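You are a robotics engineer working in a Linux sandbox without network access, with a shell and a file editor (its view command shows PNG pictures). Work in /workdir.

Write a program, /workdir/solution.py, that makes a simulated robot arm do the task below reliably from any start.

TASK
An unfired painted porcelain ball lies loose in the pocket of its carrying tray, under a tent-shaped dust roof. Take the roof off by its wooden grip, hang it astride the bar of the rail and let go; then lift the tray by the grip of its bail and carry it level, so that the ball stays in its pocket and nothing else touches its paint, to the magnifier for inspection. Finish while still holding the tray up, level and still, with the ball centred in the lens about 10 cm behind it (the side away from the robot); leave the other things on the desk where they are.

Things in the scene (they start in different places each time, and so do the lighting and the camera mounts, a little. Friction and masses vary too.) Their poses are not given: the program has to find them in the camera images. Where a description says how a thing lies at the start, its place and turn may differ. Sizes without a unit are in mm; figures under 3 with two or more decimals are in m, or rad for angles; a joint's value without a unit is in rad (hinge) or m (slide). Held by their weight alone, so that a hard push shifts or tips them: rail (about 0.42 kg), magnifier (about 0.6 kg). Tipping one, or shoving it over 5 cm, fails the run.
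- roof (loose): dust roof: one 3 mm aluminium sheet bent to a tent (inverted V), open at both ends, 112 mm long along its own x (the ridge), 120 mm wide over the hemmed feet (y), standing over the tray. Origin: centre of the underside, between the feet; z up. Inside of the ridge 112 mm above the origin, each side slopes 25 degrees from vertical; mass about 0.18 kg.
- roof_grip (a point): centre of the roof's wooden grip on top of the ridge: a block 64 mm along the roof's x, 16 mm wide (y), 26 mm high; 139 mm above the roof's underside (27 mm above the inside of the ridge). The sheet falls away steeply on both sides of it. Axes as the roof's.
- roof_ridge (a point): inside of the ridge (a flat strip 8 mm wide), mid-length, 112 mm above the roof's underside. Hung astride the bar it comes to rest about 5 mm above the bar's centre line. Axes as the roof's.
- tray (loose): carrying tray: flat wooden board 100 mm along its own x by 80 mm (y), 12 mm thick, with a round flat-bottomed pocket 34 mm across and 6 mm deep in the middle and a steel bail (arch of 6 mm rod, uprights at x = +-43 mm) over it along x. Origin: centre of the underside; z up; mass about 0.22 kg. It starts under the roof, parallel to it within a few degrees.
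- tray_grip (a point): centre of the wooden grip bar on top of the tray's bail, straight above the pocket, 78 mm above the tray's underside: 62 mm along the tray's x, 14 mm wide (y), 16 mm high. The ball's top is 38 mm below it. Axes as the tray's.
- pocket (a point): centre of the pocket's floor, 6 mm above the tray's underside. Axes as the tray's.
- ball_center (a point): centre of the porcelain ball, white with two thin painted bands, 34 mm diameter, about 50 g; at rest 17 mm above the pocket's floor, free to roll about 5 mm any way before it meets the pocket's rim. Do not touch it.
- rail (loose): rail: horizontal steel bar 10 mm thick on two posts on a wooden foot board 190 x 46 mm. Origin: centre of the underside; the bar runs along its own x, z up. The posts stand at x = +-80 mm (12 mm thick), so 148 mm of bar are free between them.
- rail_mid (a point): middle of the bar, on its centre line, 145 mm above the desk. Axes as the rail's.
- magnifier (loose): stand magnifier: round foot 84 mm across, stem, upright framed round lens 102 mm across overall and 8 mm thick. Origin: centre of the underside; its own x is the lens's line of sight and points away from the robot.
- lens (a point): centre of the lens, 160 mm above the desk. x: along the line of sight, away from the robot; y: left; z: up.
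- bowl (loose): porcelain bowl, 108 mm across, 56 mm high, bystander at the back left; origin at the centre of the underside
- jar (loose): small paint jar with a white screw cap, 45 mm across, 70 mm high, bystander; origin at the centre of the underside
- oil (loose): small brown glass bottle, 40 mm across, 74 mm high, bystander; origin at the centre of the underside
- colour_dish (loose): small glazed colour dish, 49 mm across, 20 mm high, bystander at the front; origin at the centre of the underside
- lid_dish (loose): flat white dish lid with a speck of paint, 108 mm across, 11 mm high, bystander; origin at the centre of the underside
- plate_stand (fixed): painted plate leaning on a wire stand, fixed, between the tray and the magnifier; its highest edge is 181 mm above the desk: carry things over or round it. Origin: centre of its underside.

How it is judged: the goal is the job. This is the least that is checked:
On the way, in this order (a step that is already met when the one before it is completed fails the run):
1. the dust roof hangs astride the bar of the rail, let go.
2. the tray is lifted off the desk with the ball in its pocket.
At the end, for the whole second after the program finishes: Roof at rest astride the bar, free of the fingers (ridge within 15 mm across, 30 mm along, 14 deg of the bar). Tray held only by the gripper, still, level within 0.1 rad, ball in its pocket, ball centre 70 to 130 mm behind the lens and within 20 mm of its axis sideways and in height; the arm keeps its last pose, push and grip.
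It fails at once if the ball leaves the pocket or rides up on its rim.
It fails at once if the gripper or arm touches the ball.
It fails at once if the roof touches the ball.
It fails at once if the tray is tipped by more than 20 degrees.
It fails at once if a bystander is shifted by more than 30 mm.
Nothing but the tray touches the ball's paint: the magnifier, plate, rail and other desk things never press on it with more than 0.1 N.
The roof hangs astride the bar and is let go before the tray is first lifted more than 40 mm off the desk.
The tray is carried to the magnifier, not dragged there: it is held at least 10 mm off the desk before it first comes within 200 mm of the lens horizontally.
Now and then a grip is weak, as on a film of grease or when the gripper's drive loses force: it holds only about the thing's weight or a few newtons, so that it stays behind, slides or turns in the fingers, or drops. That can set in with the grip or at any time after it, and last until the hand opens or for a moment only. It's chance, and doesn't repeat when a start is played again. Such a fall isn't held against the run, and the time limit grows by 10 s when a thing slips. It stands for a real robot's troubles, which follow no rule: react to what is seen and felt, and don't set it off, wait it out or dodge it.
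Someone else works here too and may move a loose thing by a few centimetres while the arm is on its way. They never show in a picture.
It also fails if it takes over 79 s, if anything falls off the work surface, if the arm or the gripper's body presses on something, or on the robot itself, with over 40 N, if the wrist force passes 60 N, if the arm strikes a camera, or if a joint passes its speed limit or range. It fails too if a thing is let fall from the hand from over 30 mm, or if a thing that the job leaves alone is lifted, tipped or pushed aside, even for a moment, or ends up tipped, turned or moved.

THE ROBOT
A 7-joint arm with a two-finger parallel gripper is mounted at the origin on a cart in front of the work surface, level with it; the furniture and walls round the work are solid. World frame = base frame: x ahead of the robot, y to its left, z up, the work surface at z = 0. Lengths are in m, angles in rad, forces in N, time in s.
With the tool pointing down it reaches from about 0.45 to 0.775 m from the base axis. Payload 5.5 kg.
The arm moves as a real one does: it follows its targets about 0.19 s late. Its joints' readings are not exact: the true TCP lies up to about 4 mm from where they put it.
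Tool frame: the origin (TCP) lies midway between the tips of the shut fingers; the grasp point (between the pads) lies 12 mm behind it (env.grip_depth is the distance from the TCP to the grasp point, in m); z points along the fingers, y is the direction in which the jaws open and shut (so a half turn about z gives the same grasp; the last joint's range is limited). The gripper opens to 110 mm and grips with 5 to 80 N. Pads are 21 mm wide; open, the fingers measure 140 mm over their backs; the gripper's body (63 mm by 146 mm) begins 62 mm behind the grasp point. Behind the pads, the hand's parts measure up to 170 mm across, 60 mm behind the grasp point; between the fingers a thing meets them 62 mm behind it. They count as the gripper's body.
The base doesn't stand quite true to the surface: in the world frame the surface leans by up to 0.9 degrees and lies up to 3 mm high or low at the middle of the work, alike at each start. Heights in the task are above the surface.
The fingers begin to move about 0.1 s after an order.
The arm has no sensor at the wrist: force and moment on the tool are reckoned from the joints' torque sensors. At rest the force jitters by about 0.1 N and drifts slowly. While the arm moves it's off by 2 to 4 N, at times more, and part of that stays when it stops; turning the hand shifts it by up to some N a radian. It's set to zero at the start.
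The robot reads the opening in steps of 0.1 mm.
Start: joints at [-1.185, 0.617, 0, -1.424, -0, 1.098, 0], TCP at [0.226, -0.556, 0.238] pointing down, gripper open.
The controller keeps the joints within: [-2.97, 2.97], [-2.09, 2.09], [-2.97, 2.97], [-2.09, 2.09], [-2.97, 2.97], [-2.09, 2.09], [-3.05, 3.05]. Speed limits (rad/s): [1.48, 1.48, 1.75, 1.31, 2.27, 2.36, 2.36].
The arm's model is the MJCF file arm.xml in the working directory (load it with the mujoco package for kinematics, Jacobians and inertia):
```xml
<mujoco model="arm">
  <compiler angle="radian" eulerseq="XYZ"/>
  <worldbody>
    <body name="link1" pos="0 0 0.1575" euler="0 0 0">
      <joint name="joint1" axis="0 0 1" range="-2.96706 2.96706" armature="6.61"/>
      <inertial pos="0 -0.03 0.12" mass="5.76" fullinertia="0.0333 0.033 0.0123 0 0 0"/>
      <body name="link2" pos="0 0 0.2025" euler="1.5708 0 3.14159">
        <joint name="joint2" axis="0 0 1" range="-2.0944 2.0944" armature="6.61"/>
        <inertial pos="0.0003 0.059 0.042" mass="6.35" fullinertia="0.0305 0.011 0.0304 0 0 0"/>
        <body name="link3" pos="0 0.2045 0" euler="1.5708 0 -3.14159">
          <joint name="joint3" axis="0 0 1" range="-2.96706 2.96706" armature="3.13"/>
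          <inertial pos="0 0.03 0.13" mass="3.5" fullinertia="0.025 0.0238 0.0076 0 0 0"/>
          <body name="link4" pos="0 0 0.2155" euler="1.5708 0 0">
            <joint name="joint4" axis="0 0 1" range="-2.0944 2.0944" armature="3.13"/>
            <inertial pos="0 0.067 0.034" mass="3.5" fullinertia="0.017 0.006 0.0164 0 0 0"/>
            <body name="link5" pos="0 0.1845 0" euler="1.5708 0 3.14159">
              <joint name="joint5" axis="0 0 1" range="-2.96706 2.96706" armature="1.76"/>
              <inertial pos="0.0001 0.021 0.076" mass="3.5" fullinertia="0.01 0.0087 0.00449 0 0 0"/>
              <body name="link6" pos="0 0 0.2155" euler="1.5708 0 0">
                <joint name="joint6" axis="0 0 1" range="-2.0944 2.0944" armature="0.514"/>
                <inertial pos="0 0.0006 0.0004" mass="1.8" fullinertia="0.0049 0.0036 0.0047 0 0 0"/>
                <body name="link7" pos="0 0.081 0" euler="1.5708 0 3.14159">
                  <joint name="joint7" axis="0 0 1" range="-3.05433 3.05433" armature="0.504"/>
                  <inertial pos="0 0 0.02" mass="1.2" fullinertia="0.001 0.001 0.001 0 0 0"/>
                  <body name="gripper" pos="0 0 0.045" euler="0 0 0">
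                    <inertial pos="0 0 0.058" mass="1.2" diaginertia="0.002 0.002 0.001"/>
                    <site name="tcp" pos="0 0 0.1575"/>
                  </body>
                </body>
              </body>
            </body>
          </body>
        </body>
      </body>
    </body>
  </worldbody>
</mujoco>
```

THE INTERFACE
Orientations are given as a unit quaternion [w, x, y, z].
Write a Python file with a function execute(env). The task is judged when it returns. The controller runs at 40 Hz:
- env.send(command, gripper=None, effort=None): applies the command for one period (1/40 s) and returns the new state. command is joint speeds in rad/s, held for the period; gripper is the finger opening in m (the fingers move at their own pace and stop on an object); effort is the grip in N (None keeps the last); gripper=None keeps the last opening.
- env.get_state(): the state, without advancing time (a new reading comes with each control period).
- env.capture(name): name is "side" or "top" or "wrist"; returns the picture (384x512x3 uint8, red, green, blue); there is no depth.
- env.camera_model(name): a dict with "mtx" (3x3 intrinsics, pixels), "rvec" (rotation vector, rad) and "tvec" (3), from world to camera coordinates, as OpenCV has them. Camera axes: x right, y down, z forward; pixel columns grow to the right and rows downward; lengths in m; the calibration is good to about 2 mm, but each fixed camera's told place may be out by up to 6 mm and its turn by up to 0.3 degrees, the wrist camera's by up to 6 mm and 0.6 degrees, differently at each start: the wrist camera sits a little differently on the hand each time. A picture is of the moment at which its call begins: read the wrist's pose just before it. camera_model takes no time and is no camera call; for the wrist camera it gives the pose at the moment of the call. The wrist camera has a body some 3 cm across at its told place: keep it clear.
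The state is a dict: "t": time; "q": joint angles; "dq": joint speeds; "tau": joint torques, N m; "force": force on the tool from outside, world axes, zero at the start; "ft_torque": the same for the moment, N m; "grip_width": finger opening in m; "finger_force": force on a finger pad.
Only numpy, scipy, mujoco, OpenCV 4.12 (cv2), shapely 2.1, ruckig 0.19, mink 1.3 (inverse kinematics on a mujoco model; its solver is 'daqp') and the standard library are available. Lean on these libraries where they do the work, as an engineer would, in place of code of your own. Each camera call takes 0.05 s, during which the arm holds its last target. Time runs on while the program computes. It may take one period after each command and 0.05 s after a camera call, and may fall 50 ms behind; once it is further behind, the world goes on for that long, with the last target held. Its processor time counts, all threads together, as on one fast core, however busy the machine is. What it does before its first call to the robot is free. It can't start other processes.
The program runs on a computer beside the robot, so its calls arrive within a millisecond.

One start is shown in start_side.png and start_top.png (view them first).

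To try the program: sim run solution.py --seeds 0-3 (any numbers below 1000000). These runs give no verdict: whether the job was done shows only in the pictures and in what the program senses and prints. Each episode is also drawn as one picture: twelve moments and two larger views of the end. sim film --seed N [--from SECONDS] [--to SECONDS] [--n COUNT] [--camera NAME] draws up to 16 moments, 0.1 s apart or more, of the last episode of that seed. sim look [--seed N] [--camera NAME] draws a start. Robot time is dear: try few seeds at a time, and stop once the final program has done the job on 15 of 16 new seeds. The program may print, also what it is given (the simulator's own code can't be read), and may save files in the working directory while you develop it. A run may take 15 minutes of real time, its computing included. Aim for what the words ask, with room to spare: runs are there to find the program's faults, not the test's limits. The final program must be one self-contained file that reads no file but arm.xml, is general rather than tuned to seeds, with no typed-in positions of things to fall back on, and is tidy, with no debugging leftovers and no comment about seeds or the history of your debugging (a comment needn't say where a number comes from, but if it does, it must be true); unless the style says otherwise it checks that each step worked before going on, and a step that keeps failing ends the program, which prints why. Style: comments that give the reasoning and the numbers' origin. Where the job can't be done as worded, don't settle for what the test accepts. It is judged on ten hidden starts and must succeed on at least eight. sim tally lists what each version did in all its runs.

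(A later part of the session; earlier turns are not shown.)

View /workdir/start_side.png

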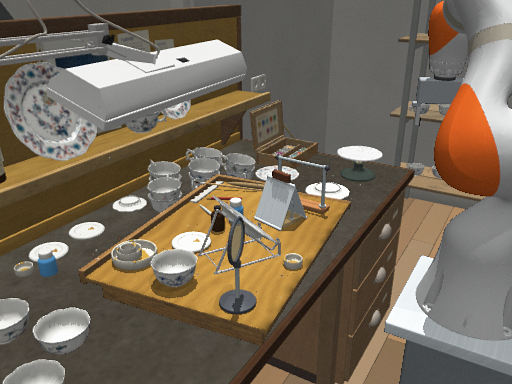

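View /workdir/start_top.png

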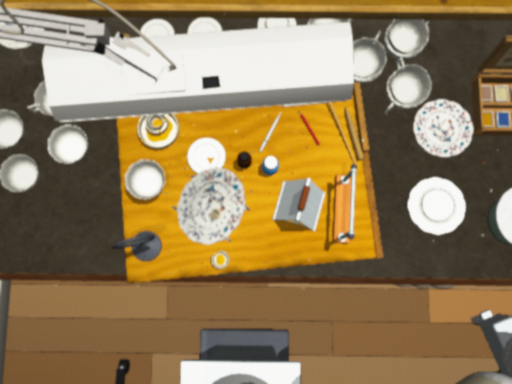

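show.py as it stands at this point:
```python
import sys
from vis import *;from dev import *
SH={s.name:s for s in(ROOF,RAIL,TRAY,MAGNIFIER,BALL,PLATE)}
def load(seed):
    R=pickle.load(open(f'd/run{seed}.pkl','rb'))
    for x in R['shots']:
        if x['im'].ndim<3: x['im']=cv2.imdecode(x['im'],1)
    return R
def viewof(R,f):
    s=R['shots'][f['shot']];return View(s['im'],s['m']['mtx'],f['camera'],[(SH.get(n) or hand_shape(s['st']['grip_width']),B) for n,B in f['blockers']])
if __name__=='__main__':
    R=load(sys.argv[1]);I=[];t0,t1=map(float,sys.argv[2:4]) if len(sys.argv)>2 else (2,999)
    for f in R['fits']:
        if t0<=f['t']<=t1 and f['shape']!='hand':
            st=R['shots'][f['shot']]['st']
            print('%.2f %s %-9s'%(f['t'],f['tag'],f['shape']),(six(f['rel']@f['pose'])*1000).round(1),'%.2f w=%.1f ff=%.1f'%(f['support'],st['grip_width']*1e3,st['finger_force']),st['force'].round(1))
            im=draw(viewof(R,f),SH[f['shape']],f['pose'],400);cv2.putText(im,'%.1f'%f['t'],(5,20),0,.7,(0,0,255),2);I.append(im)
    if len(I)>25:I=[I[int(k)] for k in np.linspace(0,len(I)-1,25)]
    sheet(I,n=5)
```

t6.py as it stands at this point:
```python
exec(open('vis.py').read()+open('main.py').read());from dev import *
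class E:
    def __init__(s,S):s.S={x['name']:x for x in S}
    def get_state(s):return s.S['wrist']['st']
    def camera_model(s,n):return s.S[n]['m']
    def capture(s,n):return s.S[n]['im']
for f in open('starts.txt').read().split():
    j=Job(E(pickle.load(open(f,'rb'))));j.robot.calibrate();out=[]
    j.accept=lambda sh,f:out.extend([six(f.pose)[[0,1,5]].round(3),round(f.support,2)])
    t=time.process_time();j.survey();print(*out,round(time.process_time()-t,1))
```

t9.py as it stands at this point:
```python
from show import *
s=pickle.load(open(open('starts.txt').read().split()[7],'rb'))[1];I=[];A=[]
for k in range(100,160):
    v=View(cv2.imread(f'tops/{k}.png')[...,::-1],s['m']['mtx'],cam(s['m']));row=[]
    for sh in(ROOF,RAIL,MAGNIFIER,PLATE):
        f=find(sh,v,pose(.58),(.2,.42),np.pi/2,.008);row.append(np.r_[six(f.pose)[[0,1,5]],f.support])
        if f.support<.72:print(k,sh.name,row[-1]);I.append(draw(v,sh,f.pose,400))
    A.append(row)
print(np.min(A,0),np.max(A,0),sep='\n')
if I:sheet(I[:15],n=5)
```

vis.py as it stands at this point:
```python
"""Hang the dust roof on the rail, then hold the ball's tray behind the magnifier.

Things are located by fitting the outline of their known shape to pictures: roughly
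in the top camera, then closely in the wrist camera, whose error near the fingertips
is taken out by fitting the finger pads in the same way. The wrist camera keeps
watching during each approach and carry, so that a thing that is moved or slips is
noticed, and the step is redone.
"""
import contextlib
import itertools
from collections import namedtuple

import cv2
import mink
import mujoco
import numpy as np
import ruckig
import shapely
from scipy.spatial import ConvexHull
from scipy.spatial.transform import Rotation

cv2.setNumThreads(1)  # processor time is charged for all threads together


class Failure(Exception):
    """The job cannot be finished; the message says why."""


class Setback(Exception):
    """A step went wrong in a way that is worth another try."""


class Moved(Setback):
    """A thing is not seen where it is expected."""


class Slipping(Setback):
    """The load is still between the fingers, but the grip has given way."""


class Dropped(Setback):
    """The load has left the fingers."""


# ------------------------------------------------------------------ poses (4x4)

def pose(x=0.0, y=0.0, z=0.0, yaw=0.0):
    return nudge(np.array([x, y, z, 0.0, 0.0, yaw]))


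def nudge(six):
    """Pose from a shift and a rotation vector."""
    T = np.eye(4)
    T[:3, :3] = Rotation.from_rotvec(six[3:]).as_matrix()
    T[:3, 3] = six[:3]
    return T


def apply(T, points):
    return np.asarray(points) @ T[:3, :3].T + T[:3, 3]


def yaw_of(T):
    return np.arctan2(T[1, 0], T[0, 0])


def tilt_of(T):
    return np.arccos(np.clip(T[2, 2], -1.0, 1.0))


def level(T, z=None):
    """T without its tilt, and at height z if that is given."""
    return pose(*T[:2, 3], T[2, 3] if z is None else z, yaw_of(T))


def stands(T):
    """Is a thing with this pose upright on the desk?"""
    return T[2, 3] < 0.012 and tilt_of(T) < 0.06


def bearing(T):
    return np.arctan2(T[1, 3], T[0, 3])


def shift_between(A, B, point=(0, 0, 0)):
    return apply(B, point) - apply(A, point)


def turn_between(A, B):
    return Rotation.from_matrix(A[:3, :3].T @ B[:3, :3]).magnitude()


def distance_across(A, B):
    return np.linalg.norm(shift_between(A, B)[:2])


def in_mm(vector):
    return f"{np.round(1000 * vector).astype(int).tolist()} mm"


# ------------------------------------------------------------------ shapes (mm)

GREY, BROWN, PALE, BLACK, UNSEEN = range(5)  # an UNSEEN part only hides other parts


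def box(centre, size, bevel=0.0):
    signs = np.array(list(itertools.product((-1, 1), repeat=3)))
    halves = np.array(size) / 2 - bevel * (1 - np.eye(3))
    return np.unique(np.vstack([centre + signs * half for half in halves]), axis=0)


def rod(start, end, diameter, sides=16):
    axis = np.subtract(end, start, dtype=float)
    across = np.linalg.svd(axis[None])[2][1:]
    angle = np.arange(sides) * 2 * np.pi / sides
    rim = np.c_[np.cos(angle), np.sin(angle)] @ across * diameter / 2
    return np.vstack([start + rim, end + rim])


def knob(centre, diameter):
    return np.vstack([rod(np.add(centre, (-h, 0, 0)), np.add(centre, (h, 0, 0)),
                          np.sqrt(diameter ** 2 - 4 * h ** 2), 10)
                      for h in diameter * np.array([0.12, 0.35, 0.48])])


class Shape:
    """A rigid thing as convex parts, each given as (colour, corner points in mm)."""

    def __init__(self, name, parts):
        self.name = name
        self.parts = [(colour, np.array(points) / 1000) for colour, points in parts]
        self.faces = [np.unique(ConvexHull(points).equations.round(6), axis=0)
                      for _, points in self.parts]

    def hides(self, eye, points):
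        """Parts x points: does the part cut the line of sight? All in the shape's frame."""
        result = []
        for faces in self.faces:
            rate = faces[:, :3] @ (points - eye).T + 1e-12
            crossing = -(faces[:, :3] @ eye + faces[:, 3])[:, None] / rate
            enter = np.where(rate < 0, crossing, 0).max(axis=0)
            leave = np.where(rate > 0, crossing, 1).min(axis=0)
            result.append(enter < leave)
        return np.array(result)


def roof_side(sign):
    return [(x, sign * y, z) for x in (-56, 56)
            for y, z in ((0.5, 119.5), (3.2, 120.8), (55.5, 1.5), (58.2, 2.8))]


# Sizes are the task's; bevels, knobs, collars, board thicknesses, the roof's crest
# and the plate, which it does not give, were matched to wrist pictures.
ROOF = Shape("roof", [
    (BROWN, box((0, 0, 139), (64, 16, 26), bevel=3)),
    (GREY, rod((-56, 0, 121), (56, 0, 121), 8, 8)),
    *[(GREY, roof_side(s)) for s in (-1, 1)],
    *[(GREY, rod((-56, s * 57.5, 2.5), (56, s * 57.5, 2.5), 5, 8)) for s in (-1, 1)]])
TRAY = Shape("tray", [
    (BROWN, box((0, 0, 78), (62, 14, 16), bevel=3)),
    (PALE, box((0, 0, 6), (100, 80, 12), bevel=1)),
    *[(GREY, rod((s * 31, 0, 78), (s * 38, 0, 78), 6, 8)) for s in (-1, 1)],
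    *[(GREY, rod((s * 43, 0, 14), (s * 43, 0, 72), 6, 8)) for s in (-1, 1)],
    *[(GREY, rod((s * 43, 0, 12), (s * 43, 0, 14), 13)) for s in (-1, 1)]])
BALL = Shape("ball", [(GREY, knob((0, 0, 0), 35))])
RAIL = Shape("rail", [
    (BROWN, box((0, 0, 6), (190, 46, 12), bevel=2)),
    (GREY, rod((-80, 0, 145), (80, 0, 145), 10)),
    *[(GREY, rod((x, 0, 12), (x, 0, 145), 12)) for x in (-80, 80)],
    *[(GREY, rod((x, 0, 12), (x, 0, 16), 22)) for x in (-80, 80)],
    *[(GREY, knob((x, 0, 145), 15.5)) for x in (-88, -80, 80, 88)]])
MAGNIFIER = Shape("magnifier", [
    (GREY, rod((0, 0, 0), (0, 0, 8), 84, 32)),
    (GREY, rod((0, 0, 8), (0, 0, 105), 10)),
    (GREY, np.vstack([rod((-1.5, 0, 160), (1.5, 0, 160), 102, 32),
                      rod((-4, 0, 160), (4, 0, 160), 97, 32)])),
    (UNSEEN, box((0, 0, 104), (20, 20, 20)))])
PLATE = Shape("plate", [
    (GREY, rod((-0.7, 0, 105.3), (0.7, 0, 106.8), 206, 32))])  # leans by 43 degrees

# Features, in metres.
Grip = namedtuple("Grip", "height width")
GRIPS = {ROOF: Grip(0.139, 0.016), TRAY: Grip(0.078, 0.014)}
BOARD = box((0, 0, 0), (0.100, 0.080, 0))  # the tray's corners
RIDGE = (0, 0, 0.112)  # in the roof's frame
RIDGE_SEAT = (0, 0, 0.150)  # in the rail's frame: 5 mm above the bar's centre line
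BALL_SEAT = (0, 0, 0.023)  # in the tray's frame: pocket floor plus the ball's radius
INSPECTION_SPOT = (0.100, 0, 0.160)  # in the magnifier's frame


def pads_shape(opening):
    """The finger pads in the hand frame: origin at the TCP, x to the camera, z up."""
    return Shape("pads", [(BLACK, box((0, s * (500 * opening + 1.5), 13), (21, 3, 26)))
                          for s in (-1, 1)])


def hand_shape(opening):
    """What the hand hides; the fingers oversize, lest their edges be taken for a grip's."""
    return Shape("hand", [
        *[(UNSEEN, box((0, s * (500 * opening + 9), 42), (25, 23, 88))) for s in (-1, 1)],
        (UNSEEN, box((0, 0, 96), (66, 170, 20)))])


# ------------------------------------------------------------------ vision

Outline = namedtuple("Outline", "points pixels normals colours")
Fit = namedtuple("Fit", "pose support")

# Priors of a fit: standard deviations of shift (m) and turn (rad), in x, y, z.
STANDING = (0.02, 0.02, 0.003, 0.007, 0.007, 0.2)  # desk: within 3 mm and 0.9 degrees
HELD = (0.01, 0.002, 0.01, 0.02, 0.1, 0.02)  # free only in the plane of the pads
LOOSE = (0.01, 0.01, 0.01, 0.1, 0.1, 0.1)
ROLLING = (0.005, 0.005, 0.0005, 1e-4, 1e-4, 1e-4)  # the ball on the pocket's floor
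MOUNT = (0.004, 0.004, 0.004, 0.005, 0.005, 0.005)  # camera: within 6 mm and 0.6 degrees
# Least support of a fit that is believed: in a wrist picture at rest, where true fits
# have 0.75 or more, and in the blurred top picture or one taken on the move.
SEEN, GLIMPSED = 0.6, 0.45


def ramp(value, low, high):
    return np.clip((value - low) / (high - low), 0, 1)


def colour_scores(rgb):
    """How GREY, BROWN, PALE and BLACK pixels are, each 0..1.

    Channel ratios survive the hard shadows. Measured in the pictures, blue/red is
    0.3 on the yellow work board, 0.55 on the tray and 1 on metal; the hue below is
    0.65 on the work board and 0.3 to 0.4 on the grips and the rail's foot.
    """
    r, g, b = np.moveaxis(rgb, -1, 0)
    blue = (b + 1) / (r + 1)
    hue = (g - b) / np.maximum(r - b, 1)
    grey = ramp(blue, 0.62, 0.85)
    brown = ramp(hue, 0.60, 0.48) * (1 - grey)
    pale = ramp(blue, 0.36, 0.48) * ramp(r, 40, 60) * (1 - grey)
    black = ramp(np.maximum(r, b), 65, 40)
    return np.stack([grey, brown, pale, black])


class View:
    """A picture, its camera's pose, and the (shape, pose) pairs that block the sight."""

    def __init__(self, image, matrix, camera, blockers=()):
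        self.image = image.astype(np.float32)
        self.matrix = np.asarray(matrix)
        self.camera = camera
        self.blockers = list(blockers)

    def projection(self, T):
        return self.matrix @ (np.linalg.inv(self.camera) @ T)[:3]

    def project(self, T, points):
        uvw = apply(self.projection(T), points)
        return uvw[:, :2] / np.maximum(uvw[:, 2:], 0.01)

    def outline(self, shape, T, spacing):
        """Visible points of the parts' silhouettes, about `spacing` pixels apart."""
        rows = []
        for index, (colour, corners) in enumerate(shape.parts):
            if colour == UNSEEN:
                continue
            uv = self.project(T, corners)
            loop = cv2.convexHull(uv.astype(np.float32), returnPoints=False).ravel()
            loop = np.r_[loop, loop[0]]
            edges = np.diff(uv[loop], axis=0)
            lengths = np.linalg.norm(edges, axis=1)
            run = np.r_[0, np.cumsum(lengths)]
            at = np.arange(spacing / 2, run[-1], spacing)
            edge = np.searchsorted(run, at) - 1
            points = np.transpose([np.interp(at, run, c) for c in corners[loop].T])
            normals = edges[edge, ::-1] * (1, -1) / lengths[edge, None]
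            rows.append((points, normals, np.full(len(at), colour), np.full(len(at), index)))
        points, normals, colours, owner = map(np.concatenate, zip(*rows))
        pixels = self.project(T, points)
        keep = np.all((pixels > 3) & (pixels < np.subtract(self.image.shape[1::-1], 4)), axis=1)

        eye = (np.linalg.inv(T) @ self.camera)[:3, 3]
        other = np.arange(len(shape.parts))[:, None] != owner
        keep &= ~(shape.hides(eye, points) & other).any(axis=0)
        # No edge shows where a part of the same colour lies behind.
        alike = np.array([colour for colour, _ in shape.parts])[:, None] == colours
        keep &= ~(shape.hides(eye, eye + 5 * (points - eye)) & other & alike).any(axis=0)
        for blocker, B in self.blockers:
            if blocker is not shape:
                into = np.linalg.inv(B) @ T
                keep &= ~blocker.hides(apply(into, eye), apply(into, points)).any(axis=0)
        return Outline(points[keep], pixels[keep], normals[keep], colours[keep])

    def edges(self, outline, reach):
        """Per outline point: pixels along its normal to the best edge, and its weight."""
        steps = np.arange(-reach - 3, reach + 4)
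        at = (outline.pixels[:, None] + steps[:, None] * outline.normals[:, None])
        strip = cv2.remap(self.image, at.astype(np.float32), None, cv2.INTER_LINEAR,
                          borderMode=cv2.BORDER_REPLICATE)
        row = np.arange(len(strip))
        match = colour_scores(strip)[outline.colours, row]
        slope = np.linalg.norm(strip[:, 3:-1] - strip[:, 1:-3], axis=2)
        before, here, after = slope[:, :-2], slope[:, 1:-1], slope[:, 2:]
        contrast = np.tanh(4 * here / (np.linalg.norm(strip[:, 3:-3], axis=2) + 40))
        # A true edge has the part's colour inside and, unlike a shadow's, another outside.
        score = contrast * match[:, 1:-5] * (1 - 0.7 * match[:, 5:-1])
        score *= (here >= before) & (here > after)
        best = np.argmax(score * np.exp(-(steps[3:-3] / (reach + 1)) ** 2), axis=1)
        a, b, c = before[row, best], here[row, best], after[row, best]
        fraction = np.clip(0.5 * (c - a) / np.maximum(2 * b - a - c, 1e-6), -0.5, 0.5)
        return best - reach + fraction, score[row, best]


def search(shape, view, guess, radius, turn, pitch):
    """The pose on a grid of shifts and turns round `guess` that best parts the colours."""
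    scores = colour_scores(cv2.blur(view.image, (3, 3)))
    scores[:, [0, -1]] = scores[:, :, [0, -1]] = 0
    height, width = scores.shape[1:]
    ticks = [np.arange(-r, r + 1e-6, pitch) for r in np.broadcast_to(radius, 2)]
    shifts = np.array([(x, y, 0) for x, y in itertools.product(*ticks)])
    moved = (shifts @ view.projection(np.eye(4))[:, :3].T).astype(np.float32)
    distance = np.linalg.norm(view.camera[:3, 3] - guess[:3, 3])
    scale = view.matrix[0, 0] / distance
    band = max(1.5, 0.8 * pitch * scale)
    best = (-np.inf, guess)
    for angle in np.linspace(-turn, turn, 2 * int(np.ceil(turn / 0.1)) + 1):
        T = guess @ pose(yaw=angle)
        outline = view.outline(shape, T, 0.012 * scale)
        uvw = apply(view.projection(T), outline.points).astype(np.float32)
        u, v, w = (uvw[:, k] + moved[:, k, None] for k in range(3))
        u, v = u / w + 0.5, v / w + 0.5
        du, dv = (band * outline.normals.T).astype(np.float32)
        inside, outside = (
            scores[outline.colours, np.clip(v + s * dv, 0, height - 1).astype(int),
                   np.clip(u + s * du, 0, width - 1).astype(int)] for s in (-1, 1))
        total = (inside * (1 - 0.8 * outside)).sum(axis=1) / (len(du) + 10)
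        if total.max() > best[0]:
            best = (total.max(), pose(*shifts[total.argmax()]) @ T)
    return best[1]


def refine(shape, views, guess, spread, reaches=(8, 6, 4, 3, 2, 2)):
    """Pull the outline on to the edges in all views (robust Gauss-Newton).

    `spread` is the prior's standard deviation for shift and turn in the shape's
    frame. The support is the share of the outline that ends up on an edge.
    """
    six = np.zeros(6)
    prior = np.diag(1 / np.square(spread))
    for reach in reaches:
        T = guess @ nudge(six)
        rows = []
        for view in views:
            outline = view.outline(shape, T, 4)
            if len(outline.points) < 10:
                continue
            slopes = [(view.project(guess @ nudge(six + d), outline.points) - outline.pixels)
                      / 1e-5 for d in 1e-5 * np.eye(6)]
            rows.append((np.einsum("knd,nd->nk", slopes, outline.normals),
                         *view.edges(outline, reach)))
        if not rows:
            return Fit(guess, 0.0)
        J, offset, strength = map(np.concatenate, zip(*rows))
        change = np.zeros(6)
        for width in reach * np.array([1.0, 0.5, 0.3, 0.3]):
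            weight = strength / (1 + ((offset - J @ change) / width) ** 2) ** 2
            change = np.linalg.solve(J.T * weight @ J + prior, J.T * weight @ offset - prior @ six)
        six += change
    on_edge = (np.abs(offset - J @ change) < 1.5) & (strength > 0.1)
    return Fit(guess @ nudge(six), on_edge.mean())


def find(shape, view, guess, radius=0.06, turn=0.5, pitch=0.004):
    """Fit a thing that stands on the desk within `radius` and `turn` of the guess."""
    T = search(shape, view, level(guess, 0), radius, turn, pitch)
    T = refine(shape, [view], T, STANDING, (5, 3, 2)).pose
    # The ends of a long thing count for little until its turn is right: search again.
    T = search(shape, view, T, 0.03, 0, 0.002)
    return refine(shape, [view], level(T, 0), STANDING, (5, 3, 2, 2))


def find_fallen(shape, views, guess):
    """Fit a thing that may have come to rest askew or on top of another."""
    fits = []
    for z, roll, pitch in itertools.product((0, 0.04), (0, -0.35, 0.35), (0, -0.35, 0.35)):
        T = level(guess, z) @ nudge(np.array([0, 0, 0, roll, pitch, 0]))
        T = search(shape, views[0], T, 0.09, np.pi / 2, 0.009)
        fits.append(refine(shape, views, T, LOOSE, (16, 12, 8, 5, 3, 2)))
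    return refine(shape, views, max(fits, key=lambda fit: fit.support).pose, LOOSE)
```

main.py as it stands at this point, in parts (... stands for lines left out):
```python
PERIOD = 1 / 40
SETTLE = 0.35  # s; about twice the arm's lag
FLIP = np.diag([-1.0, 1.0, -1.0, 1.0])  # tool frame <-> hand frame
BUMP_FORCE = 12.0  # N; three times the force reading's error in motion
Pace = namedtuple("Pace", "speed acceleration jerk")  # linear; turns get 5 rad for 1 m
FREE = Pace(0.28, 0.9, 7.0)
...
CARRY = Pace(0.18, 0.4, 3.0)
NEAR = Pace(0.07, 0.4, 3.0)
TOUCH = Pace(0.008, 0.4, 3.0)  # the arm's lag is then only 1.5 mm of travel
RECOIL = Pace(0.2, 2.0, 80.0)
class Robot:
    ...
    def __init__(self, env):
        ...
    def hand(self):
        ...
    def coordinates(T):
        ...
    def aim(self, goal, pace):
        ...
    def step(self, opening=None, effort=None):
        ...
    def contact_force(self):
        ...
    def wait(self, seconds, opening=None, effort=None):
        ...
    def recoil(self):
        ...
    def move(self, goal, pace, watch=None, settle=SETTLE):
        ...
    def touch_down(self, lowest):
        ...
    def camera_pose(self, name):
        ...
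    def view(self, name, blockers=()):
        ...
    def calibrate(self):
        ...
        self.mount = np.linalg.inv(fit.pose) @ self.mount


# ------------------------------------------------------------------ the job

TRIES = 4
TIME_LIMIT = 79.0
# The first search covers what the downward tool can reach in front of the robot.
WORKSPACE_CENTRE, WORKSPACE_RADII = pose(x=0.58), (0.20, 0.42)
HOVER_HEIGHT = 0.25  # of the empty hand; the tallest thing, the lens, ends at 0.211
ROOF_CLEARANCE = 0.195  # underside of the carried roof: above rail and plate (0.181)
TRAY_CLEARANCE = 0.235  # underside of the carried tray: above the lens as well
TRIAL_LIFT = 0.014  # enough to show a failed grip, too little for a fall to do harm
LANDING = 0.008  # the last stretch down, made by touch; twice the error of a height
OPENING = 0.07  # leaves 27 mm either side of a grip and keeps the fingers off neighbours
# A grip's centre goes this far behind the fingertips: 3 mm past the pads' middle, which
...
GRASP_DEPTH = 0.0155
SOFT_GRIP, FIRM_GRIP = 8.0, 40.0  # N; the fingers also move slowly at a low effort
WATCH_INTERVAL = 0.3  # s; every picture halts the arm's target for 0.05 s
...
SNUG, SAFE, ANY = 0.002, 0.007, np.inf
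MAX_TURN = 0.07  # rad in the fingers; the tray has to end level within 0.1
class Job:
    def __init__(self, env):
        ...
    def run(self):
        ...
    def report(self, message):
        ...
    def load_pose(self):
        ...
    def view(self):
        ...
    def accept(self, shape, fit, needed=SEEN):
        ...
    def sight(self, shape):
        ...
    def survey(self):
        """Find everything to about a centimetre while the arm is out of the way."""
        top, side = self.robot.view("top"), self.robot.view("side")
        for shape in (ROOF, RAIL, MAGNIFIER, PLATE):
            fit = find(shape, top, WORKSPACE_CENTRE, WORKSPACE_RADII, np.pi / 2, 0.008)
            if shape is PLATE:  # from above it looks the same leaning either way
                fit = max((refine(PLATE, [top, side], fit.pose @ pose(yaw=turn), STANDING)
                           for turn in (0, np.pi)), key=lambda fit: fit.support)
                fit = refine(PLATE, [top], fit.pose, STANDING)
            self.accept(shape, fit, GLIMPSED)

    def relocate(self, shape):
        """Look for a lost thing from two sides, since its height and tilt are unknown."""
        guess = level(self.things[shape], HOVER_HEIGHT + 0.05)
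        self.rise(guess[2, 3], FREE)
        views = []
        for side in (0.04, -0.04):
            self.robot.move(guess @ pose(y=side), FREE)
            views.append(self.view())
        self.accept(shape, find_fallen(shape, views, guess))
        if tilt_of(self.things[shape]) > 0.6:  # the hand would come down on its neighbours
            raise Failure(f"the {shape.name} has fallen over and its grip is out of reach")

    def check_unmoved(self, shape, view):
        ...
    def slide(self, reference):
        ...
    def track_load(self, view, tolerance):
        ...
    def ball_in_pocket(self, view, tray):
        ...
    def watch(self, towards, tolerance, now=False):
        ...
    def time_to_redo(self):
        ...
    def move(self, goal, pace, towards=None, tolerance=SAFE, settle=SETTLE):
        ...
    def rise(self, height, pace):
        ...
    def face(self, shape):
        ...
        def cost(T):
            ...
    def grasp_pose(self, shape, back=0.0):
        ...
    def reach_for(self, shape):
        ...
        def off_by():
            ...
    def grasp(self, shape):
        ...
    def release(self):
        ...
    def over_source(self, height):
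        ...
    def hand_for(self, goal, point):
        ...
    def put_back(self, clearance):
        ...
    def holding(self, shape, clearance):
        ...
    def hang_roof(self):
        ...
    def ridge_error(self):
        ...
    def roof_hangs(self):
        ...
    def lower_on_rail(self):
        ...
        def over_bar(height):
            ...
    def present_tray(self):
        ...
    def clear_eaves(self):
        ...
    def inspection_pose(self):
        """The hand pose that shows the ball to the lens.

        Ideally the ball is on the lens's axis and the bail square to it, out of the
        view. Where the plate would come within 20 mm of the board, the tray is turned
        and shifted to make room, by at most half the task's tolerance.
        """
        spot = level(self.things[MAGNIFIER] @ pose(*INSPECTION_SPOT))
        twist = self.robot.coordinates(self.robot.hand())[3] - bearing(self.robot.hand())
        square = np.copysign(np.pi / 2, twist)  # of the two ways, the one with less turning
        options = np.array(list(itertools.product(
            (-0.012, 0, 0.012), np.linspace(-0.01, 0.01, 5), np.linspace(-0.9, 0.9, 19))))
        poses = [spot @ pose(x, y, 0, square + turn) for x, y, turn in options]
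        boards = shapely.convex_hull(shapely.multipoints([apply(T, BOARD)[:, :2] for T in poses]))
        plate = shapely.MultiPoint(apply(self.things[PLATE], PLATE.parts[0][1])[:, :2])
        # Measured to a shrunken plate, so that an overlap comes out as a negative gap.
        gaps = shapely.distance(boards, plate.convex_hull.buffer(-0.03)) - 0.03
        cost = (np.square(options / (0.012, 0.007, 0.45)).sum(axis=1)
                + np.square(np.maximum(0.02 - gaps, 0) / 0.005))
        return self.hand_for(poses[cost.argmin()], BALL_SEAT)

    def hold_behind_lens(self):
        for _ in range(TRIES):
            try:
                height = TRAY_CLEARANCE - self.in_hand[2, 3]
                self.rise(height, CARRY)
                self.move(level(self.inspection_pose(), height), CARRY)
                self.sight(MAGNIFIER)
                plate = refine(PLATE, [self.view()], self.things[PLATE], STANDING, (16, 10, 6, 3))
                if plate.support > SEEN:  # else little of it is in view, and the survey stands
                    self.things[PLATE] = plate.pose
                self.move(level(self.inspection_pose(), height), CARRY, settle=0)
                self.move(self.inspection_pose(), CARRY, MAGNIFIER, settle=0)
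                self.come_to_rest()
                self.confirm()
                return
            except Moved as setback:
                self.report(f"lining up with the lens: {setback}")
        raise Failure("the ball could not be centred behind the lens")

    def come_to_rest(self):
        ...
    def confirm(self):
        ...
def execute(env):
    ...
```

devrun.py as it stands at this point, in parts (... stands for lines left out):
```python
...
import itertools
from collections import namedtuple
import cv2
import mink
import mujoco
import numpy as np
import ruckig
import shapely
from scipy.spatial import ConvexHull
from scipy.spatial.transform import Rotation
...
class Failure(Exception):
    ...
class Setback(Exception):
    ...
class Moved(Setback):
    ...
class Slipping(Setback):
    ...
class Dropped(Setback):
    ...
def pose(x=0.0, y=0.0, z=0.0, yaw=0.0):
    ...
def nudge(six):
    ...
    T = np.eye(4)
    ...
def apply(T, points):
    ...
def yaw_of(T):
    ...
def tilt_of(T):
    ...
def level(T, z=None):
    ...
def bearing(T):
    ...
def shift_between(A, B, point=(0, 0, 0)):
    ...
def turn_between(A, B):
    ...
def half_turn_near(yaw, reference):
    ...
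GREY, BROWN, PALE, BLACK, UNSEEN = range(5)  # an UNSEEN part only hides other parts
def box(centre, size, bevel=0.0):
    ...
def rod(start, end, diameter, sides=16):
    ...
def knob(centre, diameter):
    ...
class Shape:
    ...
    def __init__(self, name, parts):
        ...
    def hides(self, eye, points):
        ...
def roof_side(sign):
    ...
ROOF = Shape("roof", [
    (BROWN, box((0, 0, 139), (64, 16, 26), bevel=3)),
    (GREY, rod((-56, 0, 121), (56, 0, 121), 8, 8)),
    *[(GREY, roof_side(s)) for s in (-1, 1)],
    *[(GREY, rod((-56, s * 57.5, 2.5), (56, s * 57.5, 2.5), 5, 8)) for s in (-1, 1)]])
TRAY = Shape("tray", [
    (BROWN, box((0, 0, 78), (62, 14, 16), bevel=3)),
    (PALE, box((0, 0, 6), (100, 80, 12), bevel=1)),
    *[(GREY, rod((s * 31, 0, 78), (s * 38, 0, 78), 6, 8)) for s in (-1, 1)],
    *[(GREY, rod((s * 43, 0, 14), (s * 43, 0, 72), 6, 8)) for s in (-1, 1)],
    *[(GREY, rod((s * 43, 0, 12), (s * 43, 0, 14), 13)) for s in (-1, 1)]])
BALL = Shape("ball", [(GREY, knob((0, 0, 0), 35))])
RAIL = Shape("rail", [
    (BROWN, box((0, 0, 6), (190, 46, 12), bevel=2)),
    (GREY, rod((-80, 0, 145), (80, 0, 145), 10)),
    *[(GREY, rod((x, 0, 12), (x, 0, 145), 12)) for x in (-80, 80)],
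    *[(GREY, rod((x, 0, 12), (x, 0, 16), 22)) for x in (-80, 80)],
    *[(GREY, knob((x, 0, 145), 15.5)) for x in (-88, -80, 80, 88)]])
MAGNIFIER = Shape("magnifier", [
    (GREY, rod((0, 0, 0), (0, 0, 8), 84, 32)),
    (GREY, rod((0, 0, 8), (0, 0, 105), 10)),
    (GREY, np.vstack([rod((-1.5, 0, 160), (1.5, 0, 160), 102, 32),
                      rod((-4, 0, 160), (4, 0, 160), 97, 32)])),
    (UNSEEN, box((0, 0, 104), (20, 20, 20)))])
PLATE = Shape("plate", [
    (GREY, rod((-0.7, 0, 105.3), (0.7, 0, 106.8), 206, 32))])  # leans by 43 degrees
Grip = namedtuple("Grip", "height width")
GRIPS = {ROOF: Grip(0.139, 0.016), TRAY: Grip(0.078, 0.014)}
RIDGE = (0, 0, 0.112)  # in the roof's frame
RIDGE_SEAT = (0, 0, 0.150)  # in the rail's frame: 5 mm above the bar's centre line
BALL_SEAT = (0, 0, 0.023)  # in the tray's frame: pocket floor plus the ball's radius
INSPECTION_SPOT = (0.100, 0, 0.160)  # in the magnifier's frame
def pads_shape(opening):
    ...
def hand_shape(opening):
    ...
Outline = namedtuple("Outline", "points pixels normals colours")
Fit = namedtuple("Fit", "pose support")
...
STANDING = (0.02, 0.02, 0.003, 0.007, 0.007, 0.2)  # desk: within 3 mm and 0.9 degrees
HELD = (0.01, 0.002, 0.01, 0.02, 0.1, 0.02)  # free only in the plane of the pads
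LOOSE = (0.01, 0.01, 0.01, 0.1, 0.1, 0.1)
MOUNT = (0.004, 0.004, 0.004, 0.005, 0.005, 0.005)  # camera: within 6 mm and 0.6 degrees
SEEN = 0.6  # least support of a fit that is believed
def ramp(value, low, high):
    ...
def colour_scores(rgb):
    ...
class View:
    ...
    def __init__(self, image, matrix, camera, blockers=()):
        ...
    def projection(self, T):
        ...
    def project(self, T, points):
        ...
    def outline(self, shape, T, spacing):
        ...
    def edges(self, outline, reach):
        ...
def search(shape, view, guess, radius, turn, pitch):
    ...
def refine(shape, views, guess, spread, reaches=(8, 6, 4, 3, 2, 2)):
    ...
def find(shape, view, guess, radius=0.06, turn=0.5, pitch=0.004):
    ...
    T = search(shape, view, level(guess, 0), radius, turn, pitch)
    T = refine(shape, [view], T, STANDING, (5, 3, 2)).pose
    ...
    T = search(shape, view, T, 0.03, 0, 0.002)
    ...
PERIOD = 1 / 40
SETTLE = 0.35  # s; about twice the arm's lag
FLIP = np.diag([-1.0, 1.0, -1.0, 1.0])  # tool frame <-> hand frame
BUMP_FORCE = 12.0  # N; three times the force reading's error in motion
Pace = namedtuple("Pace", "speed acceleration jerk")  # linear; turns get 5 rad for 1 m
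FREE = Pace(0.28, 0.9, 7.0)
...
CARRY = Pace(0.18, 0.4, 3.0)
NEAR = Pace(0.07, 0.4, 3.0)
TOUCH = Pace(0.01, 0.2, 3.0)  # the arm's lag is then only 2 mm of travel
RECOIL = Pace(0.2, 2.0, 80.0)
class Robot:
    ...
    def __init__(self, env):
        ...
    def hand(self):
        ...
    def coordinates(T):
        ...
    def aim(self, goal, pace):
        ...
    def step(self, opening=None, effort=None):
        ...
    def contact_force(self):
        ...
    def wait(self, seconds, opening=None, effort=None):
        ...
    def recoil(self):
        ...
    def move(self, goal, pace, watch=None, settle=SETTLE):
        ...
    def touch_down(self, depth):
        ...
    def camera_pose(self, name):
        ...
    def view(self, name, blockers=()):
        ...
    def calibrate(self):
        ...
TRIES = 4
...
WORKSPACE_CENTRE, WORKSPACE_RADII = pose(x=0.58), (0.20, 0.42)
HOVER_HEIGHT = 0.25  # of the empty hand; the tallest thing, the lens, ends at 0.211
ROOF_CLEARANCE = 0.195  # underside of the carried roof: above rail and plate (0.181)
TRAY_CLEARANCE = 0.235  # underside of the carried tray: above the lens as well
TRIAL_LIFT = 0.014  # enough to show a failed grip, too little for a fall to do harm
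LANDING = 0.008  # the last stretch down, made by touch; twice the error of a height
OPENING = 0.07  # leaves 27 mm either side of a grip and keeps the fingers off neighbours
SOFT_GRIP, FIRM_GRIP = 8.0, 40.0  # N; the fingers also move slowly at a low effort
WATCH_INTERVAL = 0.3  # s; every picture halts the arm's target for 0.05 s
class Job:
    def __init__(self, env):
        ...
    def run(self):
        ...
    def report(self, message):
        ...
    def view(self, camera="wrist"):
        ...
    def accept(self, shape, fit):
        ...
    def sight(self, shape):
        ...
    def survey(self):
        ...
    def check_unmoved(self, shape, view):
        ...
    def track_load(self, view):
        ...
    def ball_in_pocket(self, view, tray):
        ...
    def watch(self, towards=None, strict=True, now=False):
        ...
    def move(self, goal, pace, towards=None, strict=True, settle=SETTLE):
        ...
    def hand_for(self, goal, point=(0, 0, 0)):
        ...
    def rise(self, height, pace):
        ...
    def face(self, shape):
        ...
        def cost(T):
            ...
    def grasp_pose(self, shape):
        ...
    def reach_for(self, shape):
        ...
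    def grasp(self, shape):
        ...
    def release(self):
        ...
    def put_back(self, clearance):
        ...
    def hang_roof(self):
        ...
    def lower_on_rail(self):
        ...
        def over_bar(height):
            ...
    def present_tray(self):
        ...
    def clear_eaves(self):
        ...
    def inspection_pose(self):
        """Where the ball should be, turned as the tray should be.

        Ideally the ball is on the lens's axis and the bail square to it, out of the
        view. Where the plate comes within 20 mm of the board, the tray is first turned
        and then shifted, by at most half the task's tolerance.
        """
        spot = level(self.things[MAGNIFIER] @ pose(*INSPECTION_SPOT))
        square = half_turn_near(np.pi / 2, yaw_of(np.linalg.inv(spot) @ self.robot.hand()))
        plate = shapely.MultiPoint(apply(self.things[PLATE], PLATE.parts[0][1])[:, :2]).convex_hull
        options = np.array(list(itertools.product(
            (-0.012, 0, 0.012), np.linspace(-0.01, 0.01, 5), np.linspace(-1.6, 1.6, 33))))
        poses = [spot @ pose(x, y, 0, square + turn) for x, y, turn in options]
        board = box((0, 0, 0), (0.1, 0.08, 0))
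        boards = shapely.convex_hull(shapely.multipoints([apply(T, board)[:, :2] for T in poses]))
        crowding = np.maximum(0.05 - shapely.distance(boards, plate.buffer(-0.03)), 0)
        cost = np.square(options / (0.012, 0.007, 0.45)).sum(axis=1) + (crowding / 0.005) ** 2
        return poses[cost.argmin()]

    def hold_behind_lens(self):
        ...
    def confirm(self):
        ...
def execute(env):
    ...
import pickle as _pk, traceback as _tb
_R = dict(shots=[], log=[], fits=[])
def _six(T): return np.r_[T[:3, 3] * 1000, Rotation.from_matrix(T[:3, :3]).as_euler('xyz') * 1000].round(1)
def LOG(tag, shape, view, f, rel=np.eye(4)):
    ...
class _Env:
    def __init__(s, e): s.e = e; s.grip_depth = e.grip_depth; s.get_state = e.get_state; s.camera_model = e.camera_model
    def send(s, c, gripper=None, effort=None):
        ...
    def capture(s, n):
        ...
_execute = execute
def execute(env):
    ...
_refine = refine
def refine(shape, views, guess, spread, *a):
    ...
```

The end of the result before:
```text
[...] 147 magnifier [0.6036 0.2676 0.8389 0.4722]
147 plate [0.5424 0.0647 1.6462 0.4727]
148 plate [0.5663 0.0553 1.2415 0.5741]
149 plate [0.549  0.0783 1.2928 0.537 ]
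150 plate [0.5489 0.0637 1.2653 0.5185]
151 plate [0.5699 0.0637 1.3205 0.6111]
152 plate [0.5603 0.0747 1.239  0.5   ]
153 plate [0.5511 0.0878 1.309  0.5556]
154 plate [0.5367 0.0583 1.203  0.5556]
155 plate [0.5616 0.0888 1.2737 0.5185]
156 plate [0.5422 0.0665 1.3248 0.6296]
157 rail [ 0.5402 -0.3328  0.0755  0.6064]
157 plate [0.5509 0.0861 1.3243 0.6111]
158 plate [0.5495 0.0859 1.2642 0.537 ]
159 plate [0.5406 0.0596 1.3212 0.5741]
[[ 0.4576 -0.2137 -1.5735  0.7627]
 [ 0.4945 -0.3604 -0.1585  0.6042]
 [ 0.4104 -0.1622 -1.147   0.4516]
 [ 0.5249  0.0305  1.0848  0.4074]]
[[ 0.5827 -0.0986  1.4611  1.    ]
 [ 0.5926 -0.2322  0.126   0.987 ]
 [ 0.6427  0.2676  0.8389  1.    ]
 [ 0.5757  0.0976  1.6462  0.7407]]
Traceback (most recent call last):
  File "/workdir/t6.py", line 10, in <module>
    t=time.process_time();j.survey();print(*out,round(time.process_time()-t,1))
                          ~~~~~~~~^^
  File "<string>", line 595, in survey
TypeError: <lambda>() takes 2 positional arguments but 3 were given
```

```bash
cd /workdir; cat > t10.py <<'E'
from show import *
s=pickle.load(open(open('starts.txt').read().split()[7],'rb'))[1];I=[]
for k in(100,125,147,101):
    v=View(cv2.imread(f'tops/{k}.png')[...,::-1],s['m']['mtx'],cam(s['m']))
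    f=find(MAGNIFIER,v,pose(.45,.23,0,.4),.06,.5,.003);print(six(f.pose),f.support);I.append(draw(v,MAGNIFIER,f.pose))
    u=v.project(f.pose,np.array([[-.02,0,.008]]))[0].astype(int);print(v.image[u[1],u[0]],v.image[230,60])
    I.append(cv2.resize((np.moveaxis(colour_scores(v.image)[:3],0,-1)*255).astype(np.uint8)[30:330,90:390],(500,500)))
sheet(I)
E
python t10.py
```

View /workdir/m.png

```text
[ 0.4241  0.2034 -0.0002 -0.0001  0.0005  0.3818] 0.8787878787878788
[84. 78. 69.] [64. 57. 45.]
[ 0.4747  0.208  -0.0001 -0.0003  0.0005  0.4411] 0.96875
[89. 83. 77.] [62. 54. 44.]
[ 0.4566  0.1959 -0.0001  0.      0.0007  0.1577] 0.84375
[67. 66. 68.] [53. 46. 36.]
[ 0.4607  0.228  -0.      0.0001  0.0018  0.4073] 0.7878787878787878
[86. 91. 95.] [62. 54. 43.]
```

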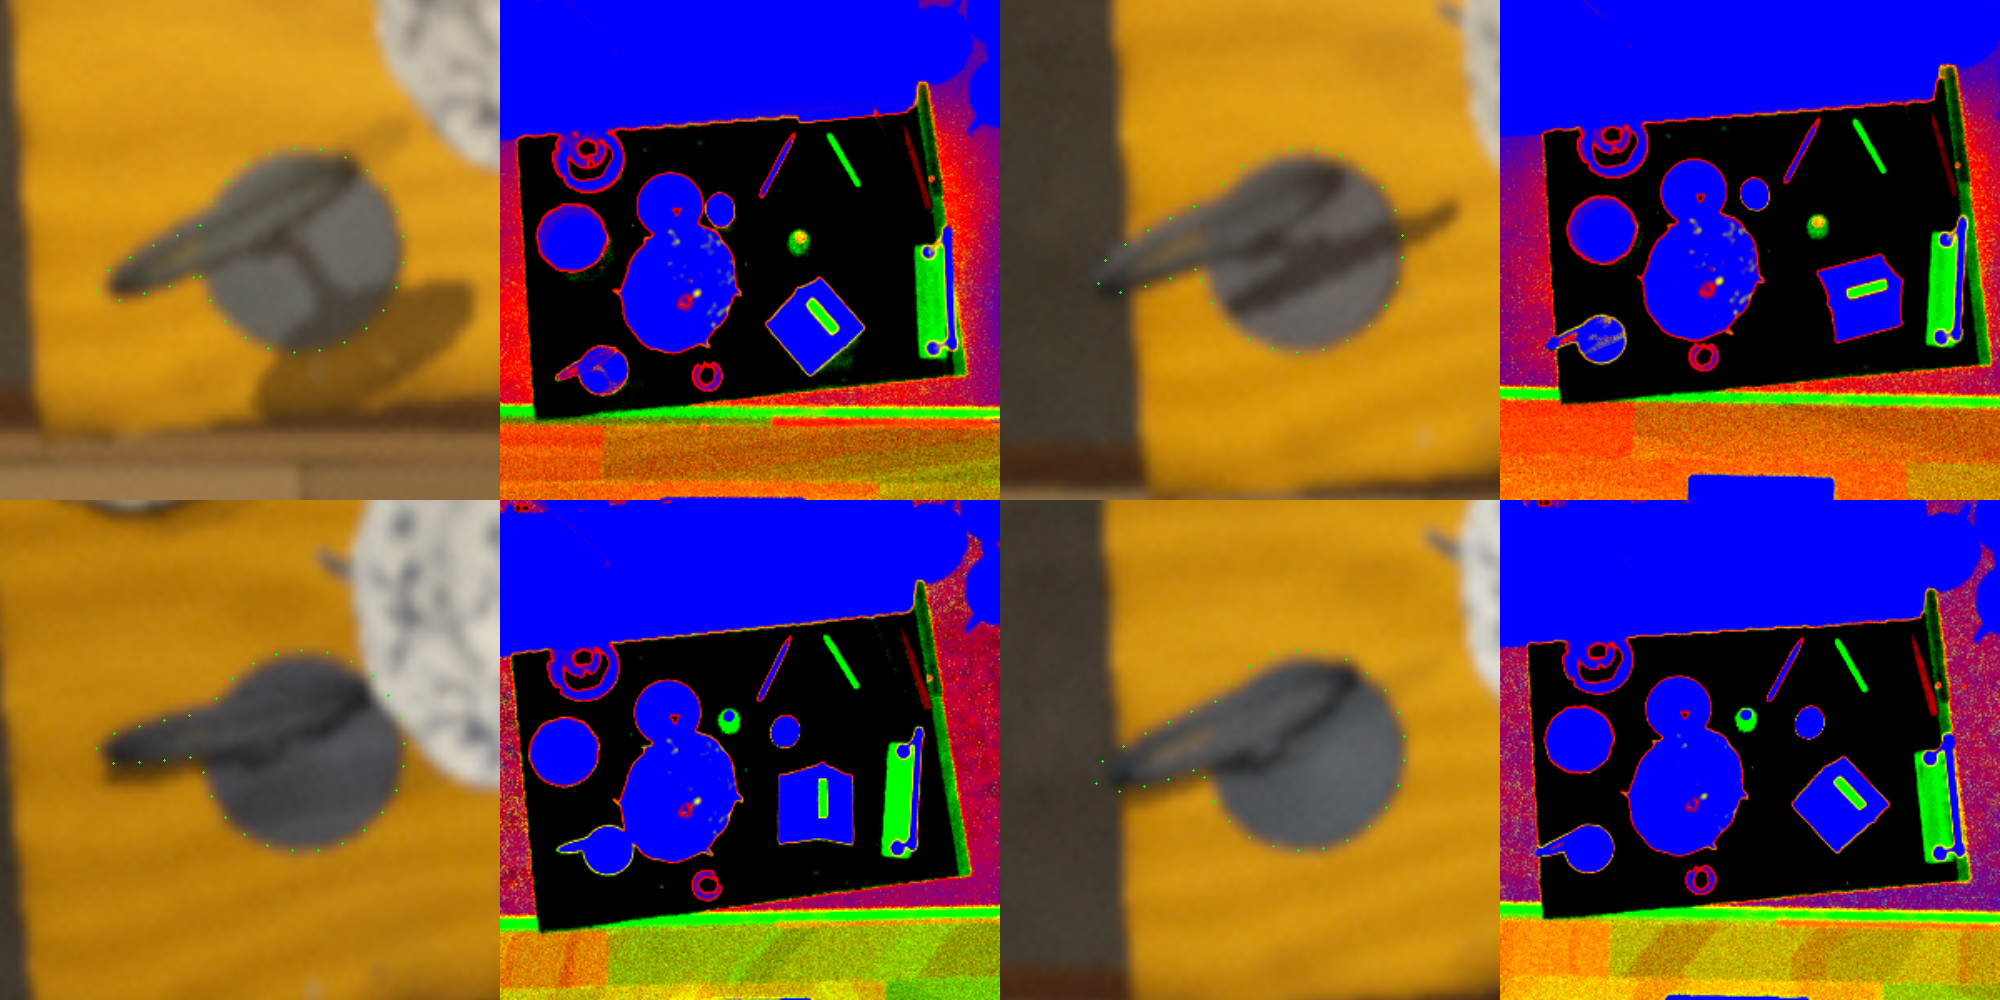

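```bash
cd /workdir; python - <<'E'
s=open('vis.py').read()
s=s.replace("GREY, BROWN, PALE, BLACK, UNSEEN = range(5)","GREY, DARK, BROWN, PALE, BLACK, UNSEEN = range(6)")
s=s.replace("How GREY, BROWN","How GREY, DARK, BROWN")
s=s.replace("    brown = ramp(hue","    dark = ramp(blue, 0.45, 0.75) * ramp(g, 180, 140)  # blur tints a dark thing's edge\n    brown = ramp(hue").replace("[grey, brown, pale, black]","[grey, dark, brown, pale, black]")
a=s.index('MAGNIFIER = ');b=s.index('PLATE = ');s=s[:a]+s[a:b].replace('GREY','DARK')+s[b:]
open('vis.py','w').write(s)
s=open('main.py').read()
s=s.replace('''# The first search covers what the downward tool can reach in front of the robot.
WORKSPACE_CENTRE, WORKSPACE_RADII = pose(x=0.58), (0.20, 0.42)
''','''# The first search covers what the downward tool can reach in front of the robot. It
# goes tile by tile, so that a look-alike cannot crowd out the real thing before the fit.
TILES = [pose(x, y) for x in (0.47, 0.67) for y in (-0.28, 0.0, 0.28)]
TILE_RADII = (0.10, 0.14)
''')
a=s.index('        top, side = ');b=s.index('    def relocate')
s=s[:a]+'''        top = self.robot.view("top")
        for shape in (ROOF, RAIL, MAGNIFIER, PLATE):
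            turn = np.pi if shape is PLATE else np.pi / 2  # the others have two equal ends
            fits = [find(shape, top, tile, TILE_RADII, turn, 0.007) for tile in TILES]
            self.accept(shape, max(fits, key=lambda fit: fit.support), GLIMPSED)

'''+s[b:]
s=s.replace("np.linspace(-0.9, 0.9, 19)","np.linspace(-1.6, 1.6, 33)")
s=s.replace('''        poses = [spot @ pose(x, y, 0, square + turn) for x, y, turn in options]''','''        options = options[np.abs(square + options[:, 2]) < 2.5]  # the last joint's range
        poses = [spot @ pose(x, y, 0, square + turn) for x, y, turn in options]''')
s=s.replace('''    def hold_behind_lens(self):
''','''    def hold_behind_lens(self):
        self.face(MAGNIFIER)  # its x then points away from the robot
''')
open('main.py','w').write(s)
E
cat > t9.py <<'E'
exec(open('t6.py').read().split('for f in')[0])
S=pickle.load(open(open('starts.txt').read().split()[7],'rb'));A=[]
for k in list(range(100,160))+open('starts.txt').read().split():
    if isinstance(k,int):S[1]['im']=cv2.imread(f'tops/{k}.png')[...,::-1]
    else:S=pickle.load(open(k,'rb'))
    j=Job(E(S));row=[]
    def acc(sh,f,n):
        row.append(np.r_[six(f.pose)[[0,1,5]],f.support])
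        if f.support<.7:print(k,sh.name,row[-1])
    j.accept=acc;t=time.process_time();j.survey();A.append(row)
print(np.min(A,0),np.max(A,0),time.process_time()-t,sep='\n');A=np.array(A)
print('tight lens',np.argsort(A[:,2,1]+.1*np.sin(A[:,2,2])-A[:,3,1])[:5]+100,'tight rail',np.argsort(A[:,0,1]-A[:,1,1])[:5]+100,np.sort(A[:,0,1]-A[:,1,1])[:5],'far roof',np.argsort(A[:,3,0]-A[:,0,0])[:5]+100,'far lens',np.argsort(A[:,3,0]-A[:,2,0])[:5]+100)
E
OMP_NUM_THREADS=1 python t9.py
```

```text
102 rail [ 0.5386 -0.3579  0.1183  0.6596]
117 rail [ 0.537  -0.3596  0.0597  0.6042]
118 rail [ 0.5706 -0.2478 -0.0333  0.6883]
121 plate [ 0.543   0.0708 -1.965   0.661 ]
146 rail [ 0.527  -0.35    0.0962  0.6915]
157 rail [ 0.5402 -0.3328  0.0754  0.6064]
d/s_4816624.pkl rail [ 0.5478 -0.339   0.0895  0.6237]
[[ 0.4576 -0.2137 -1.5731  0.7627]
 [ 0.4945 -0.3604 -0.1581  0.6042]
 [ 0.4103  0.1645 -0.4157  0.7879]
 [ 0.5215  0.0343 -2.1468  0.661 ]]
[[ 0.595  -0.0957  1.4612  1.    ]
 [ 0.5926 -0.2322  0.1258  0.9787]
 [ 0.5373  0.2609  0.5844  1.    ]
 [ 0.5674  0.082  -1.965   1.    ]]
2.1572570900000017
tight lens [142 152 147 107 146] tight rail [133 118 140 145 167] [0.115  0.1194 0.1194 0.1195 0.1201] far roof [163 167 158 120 139] far lens [113 132 151 153 110]
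```

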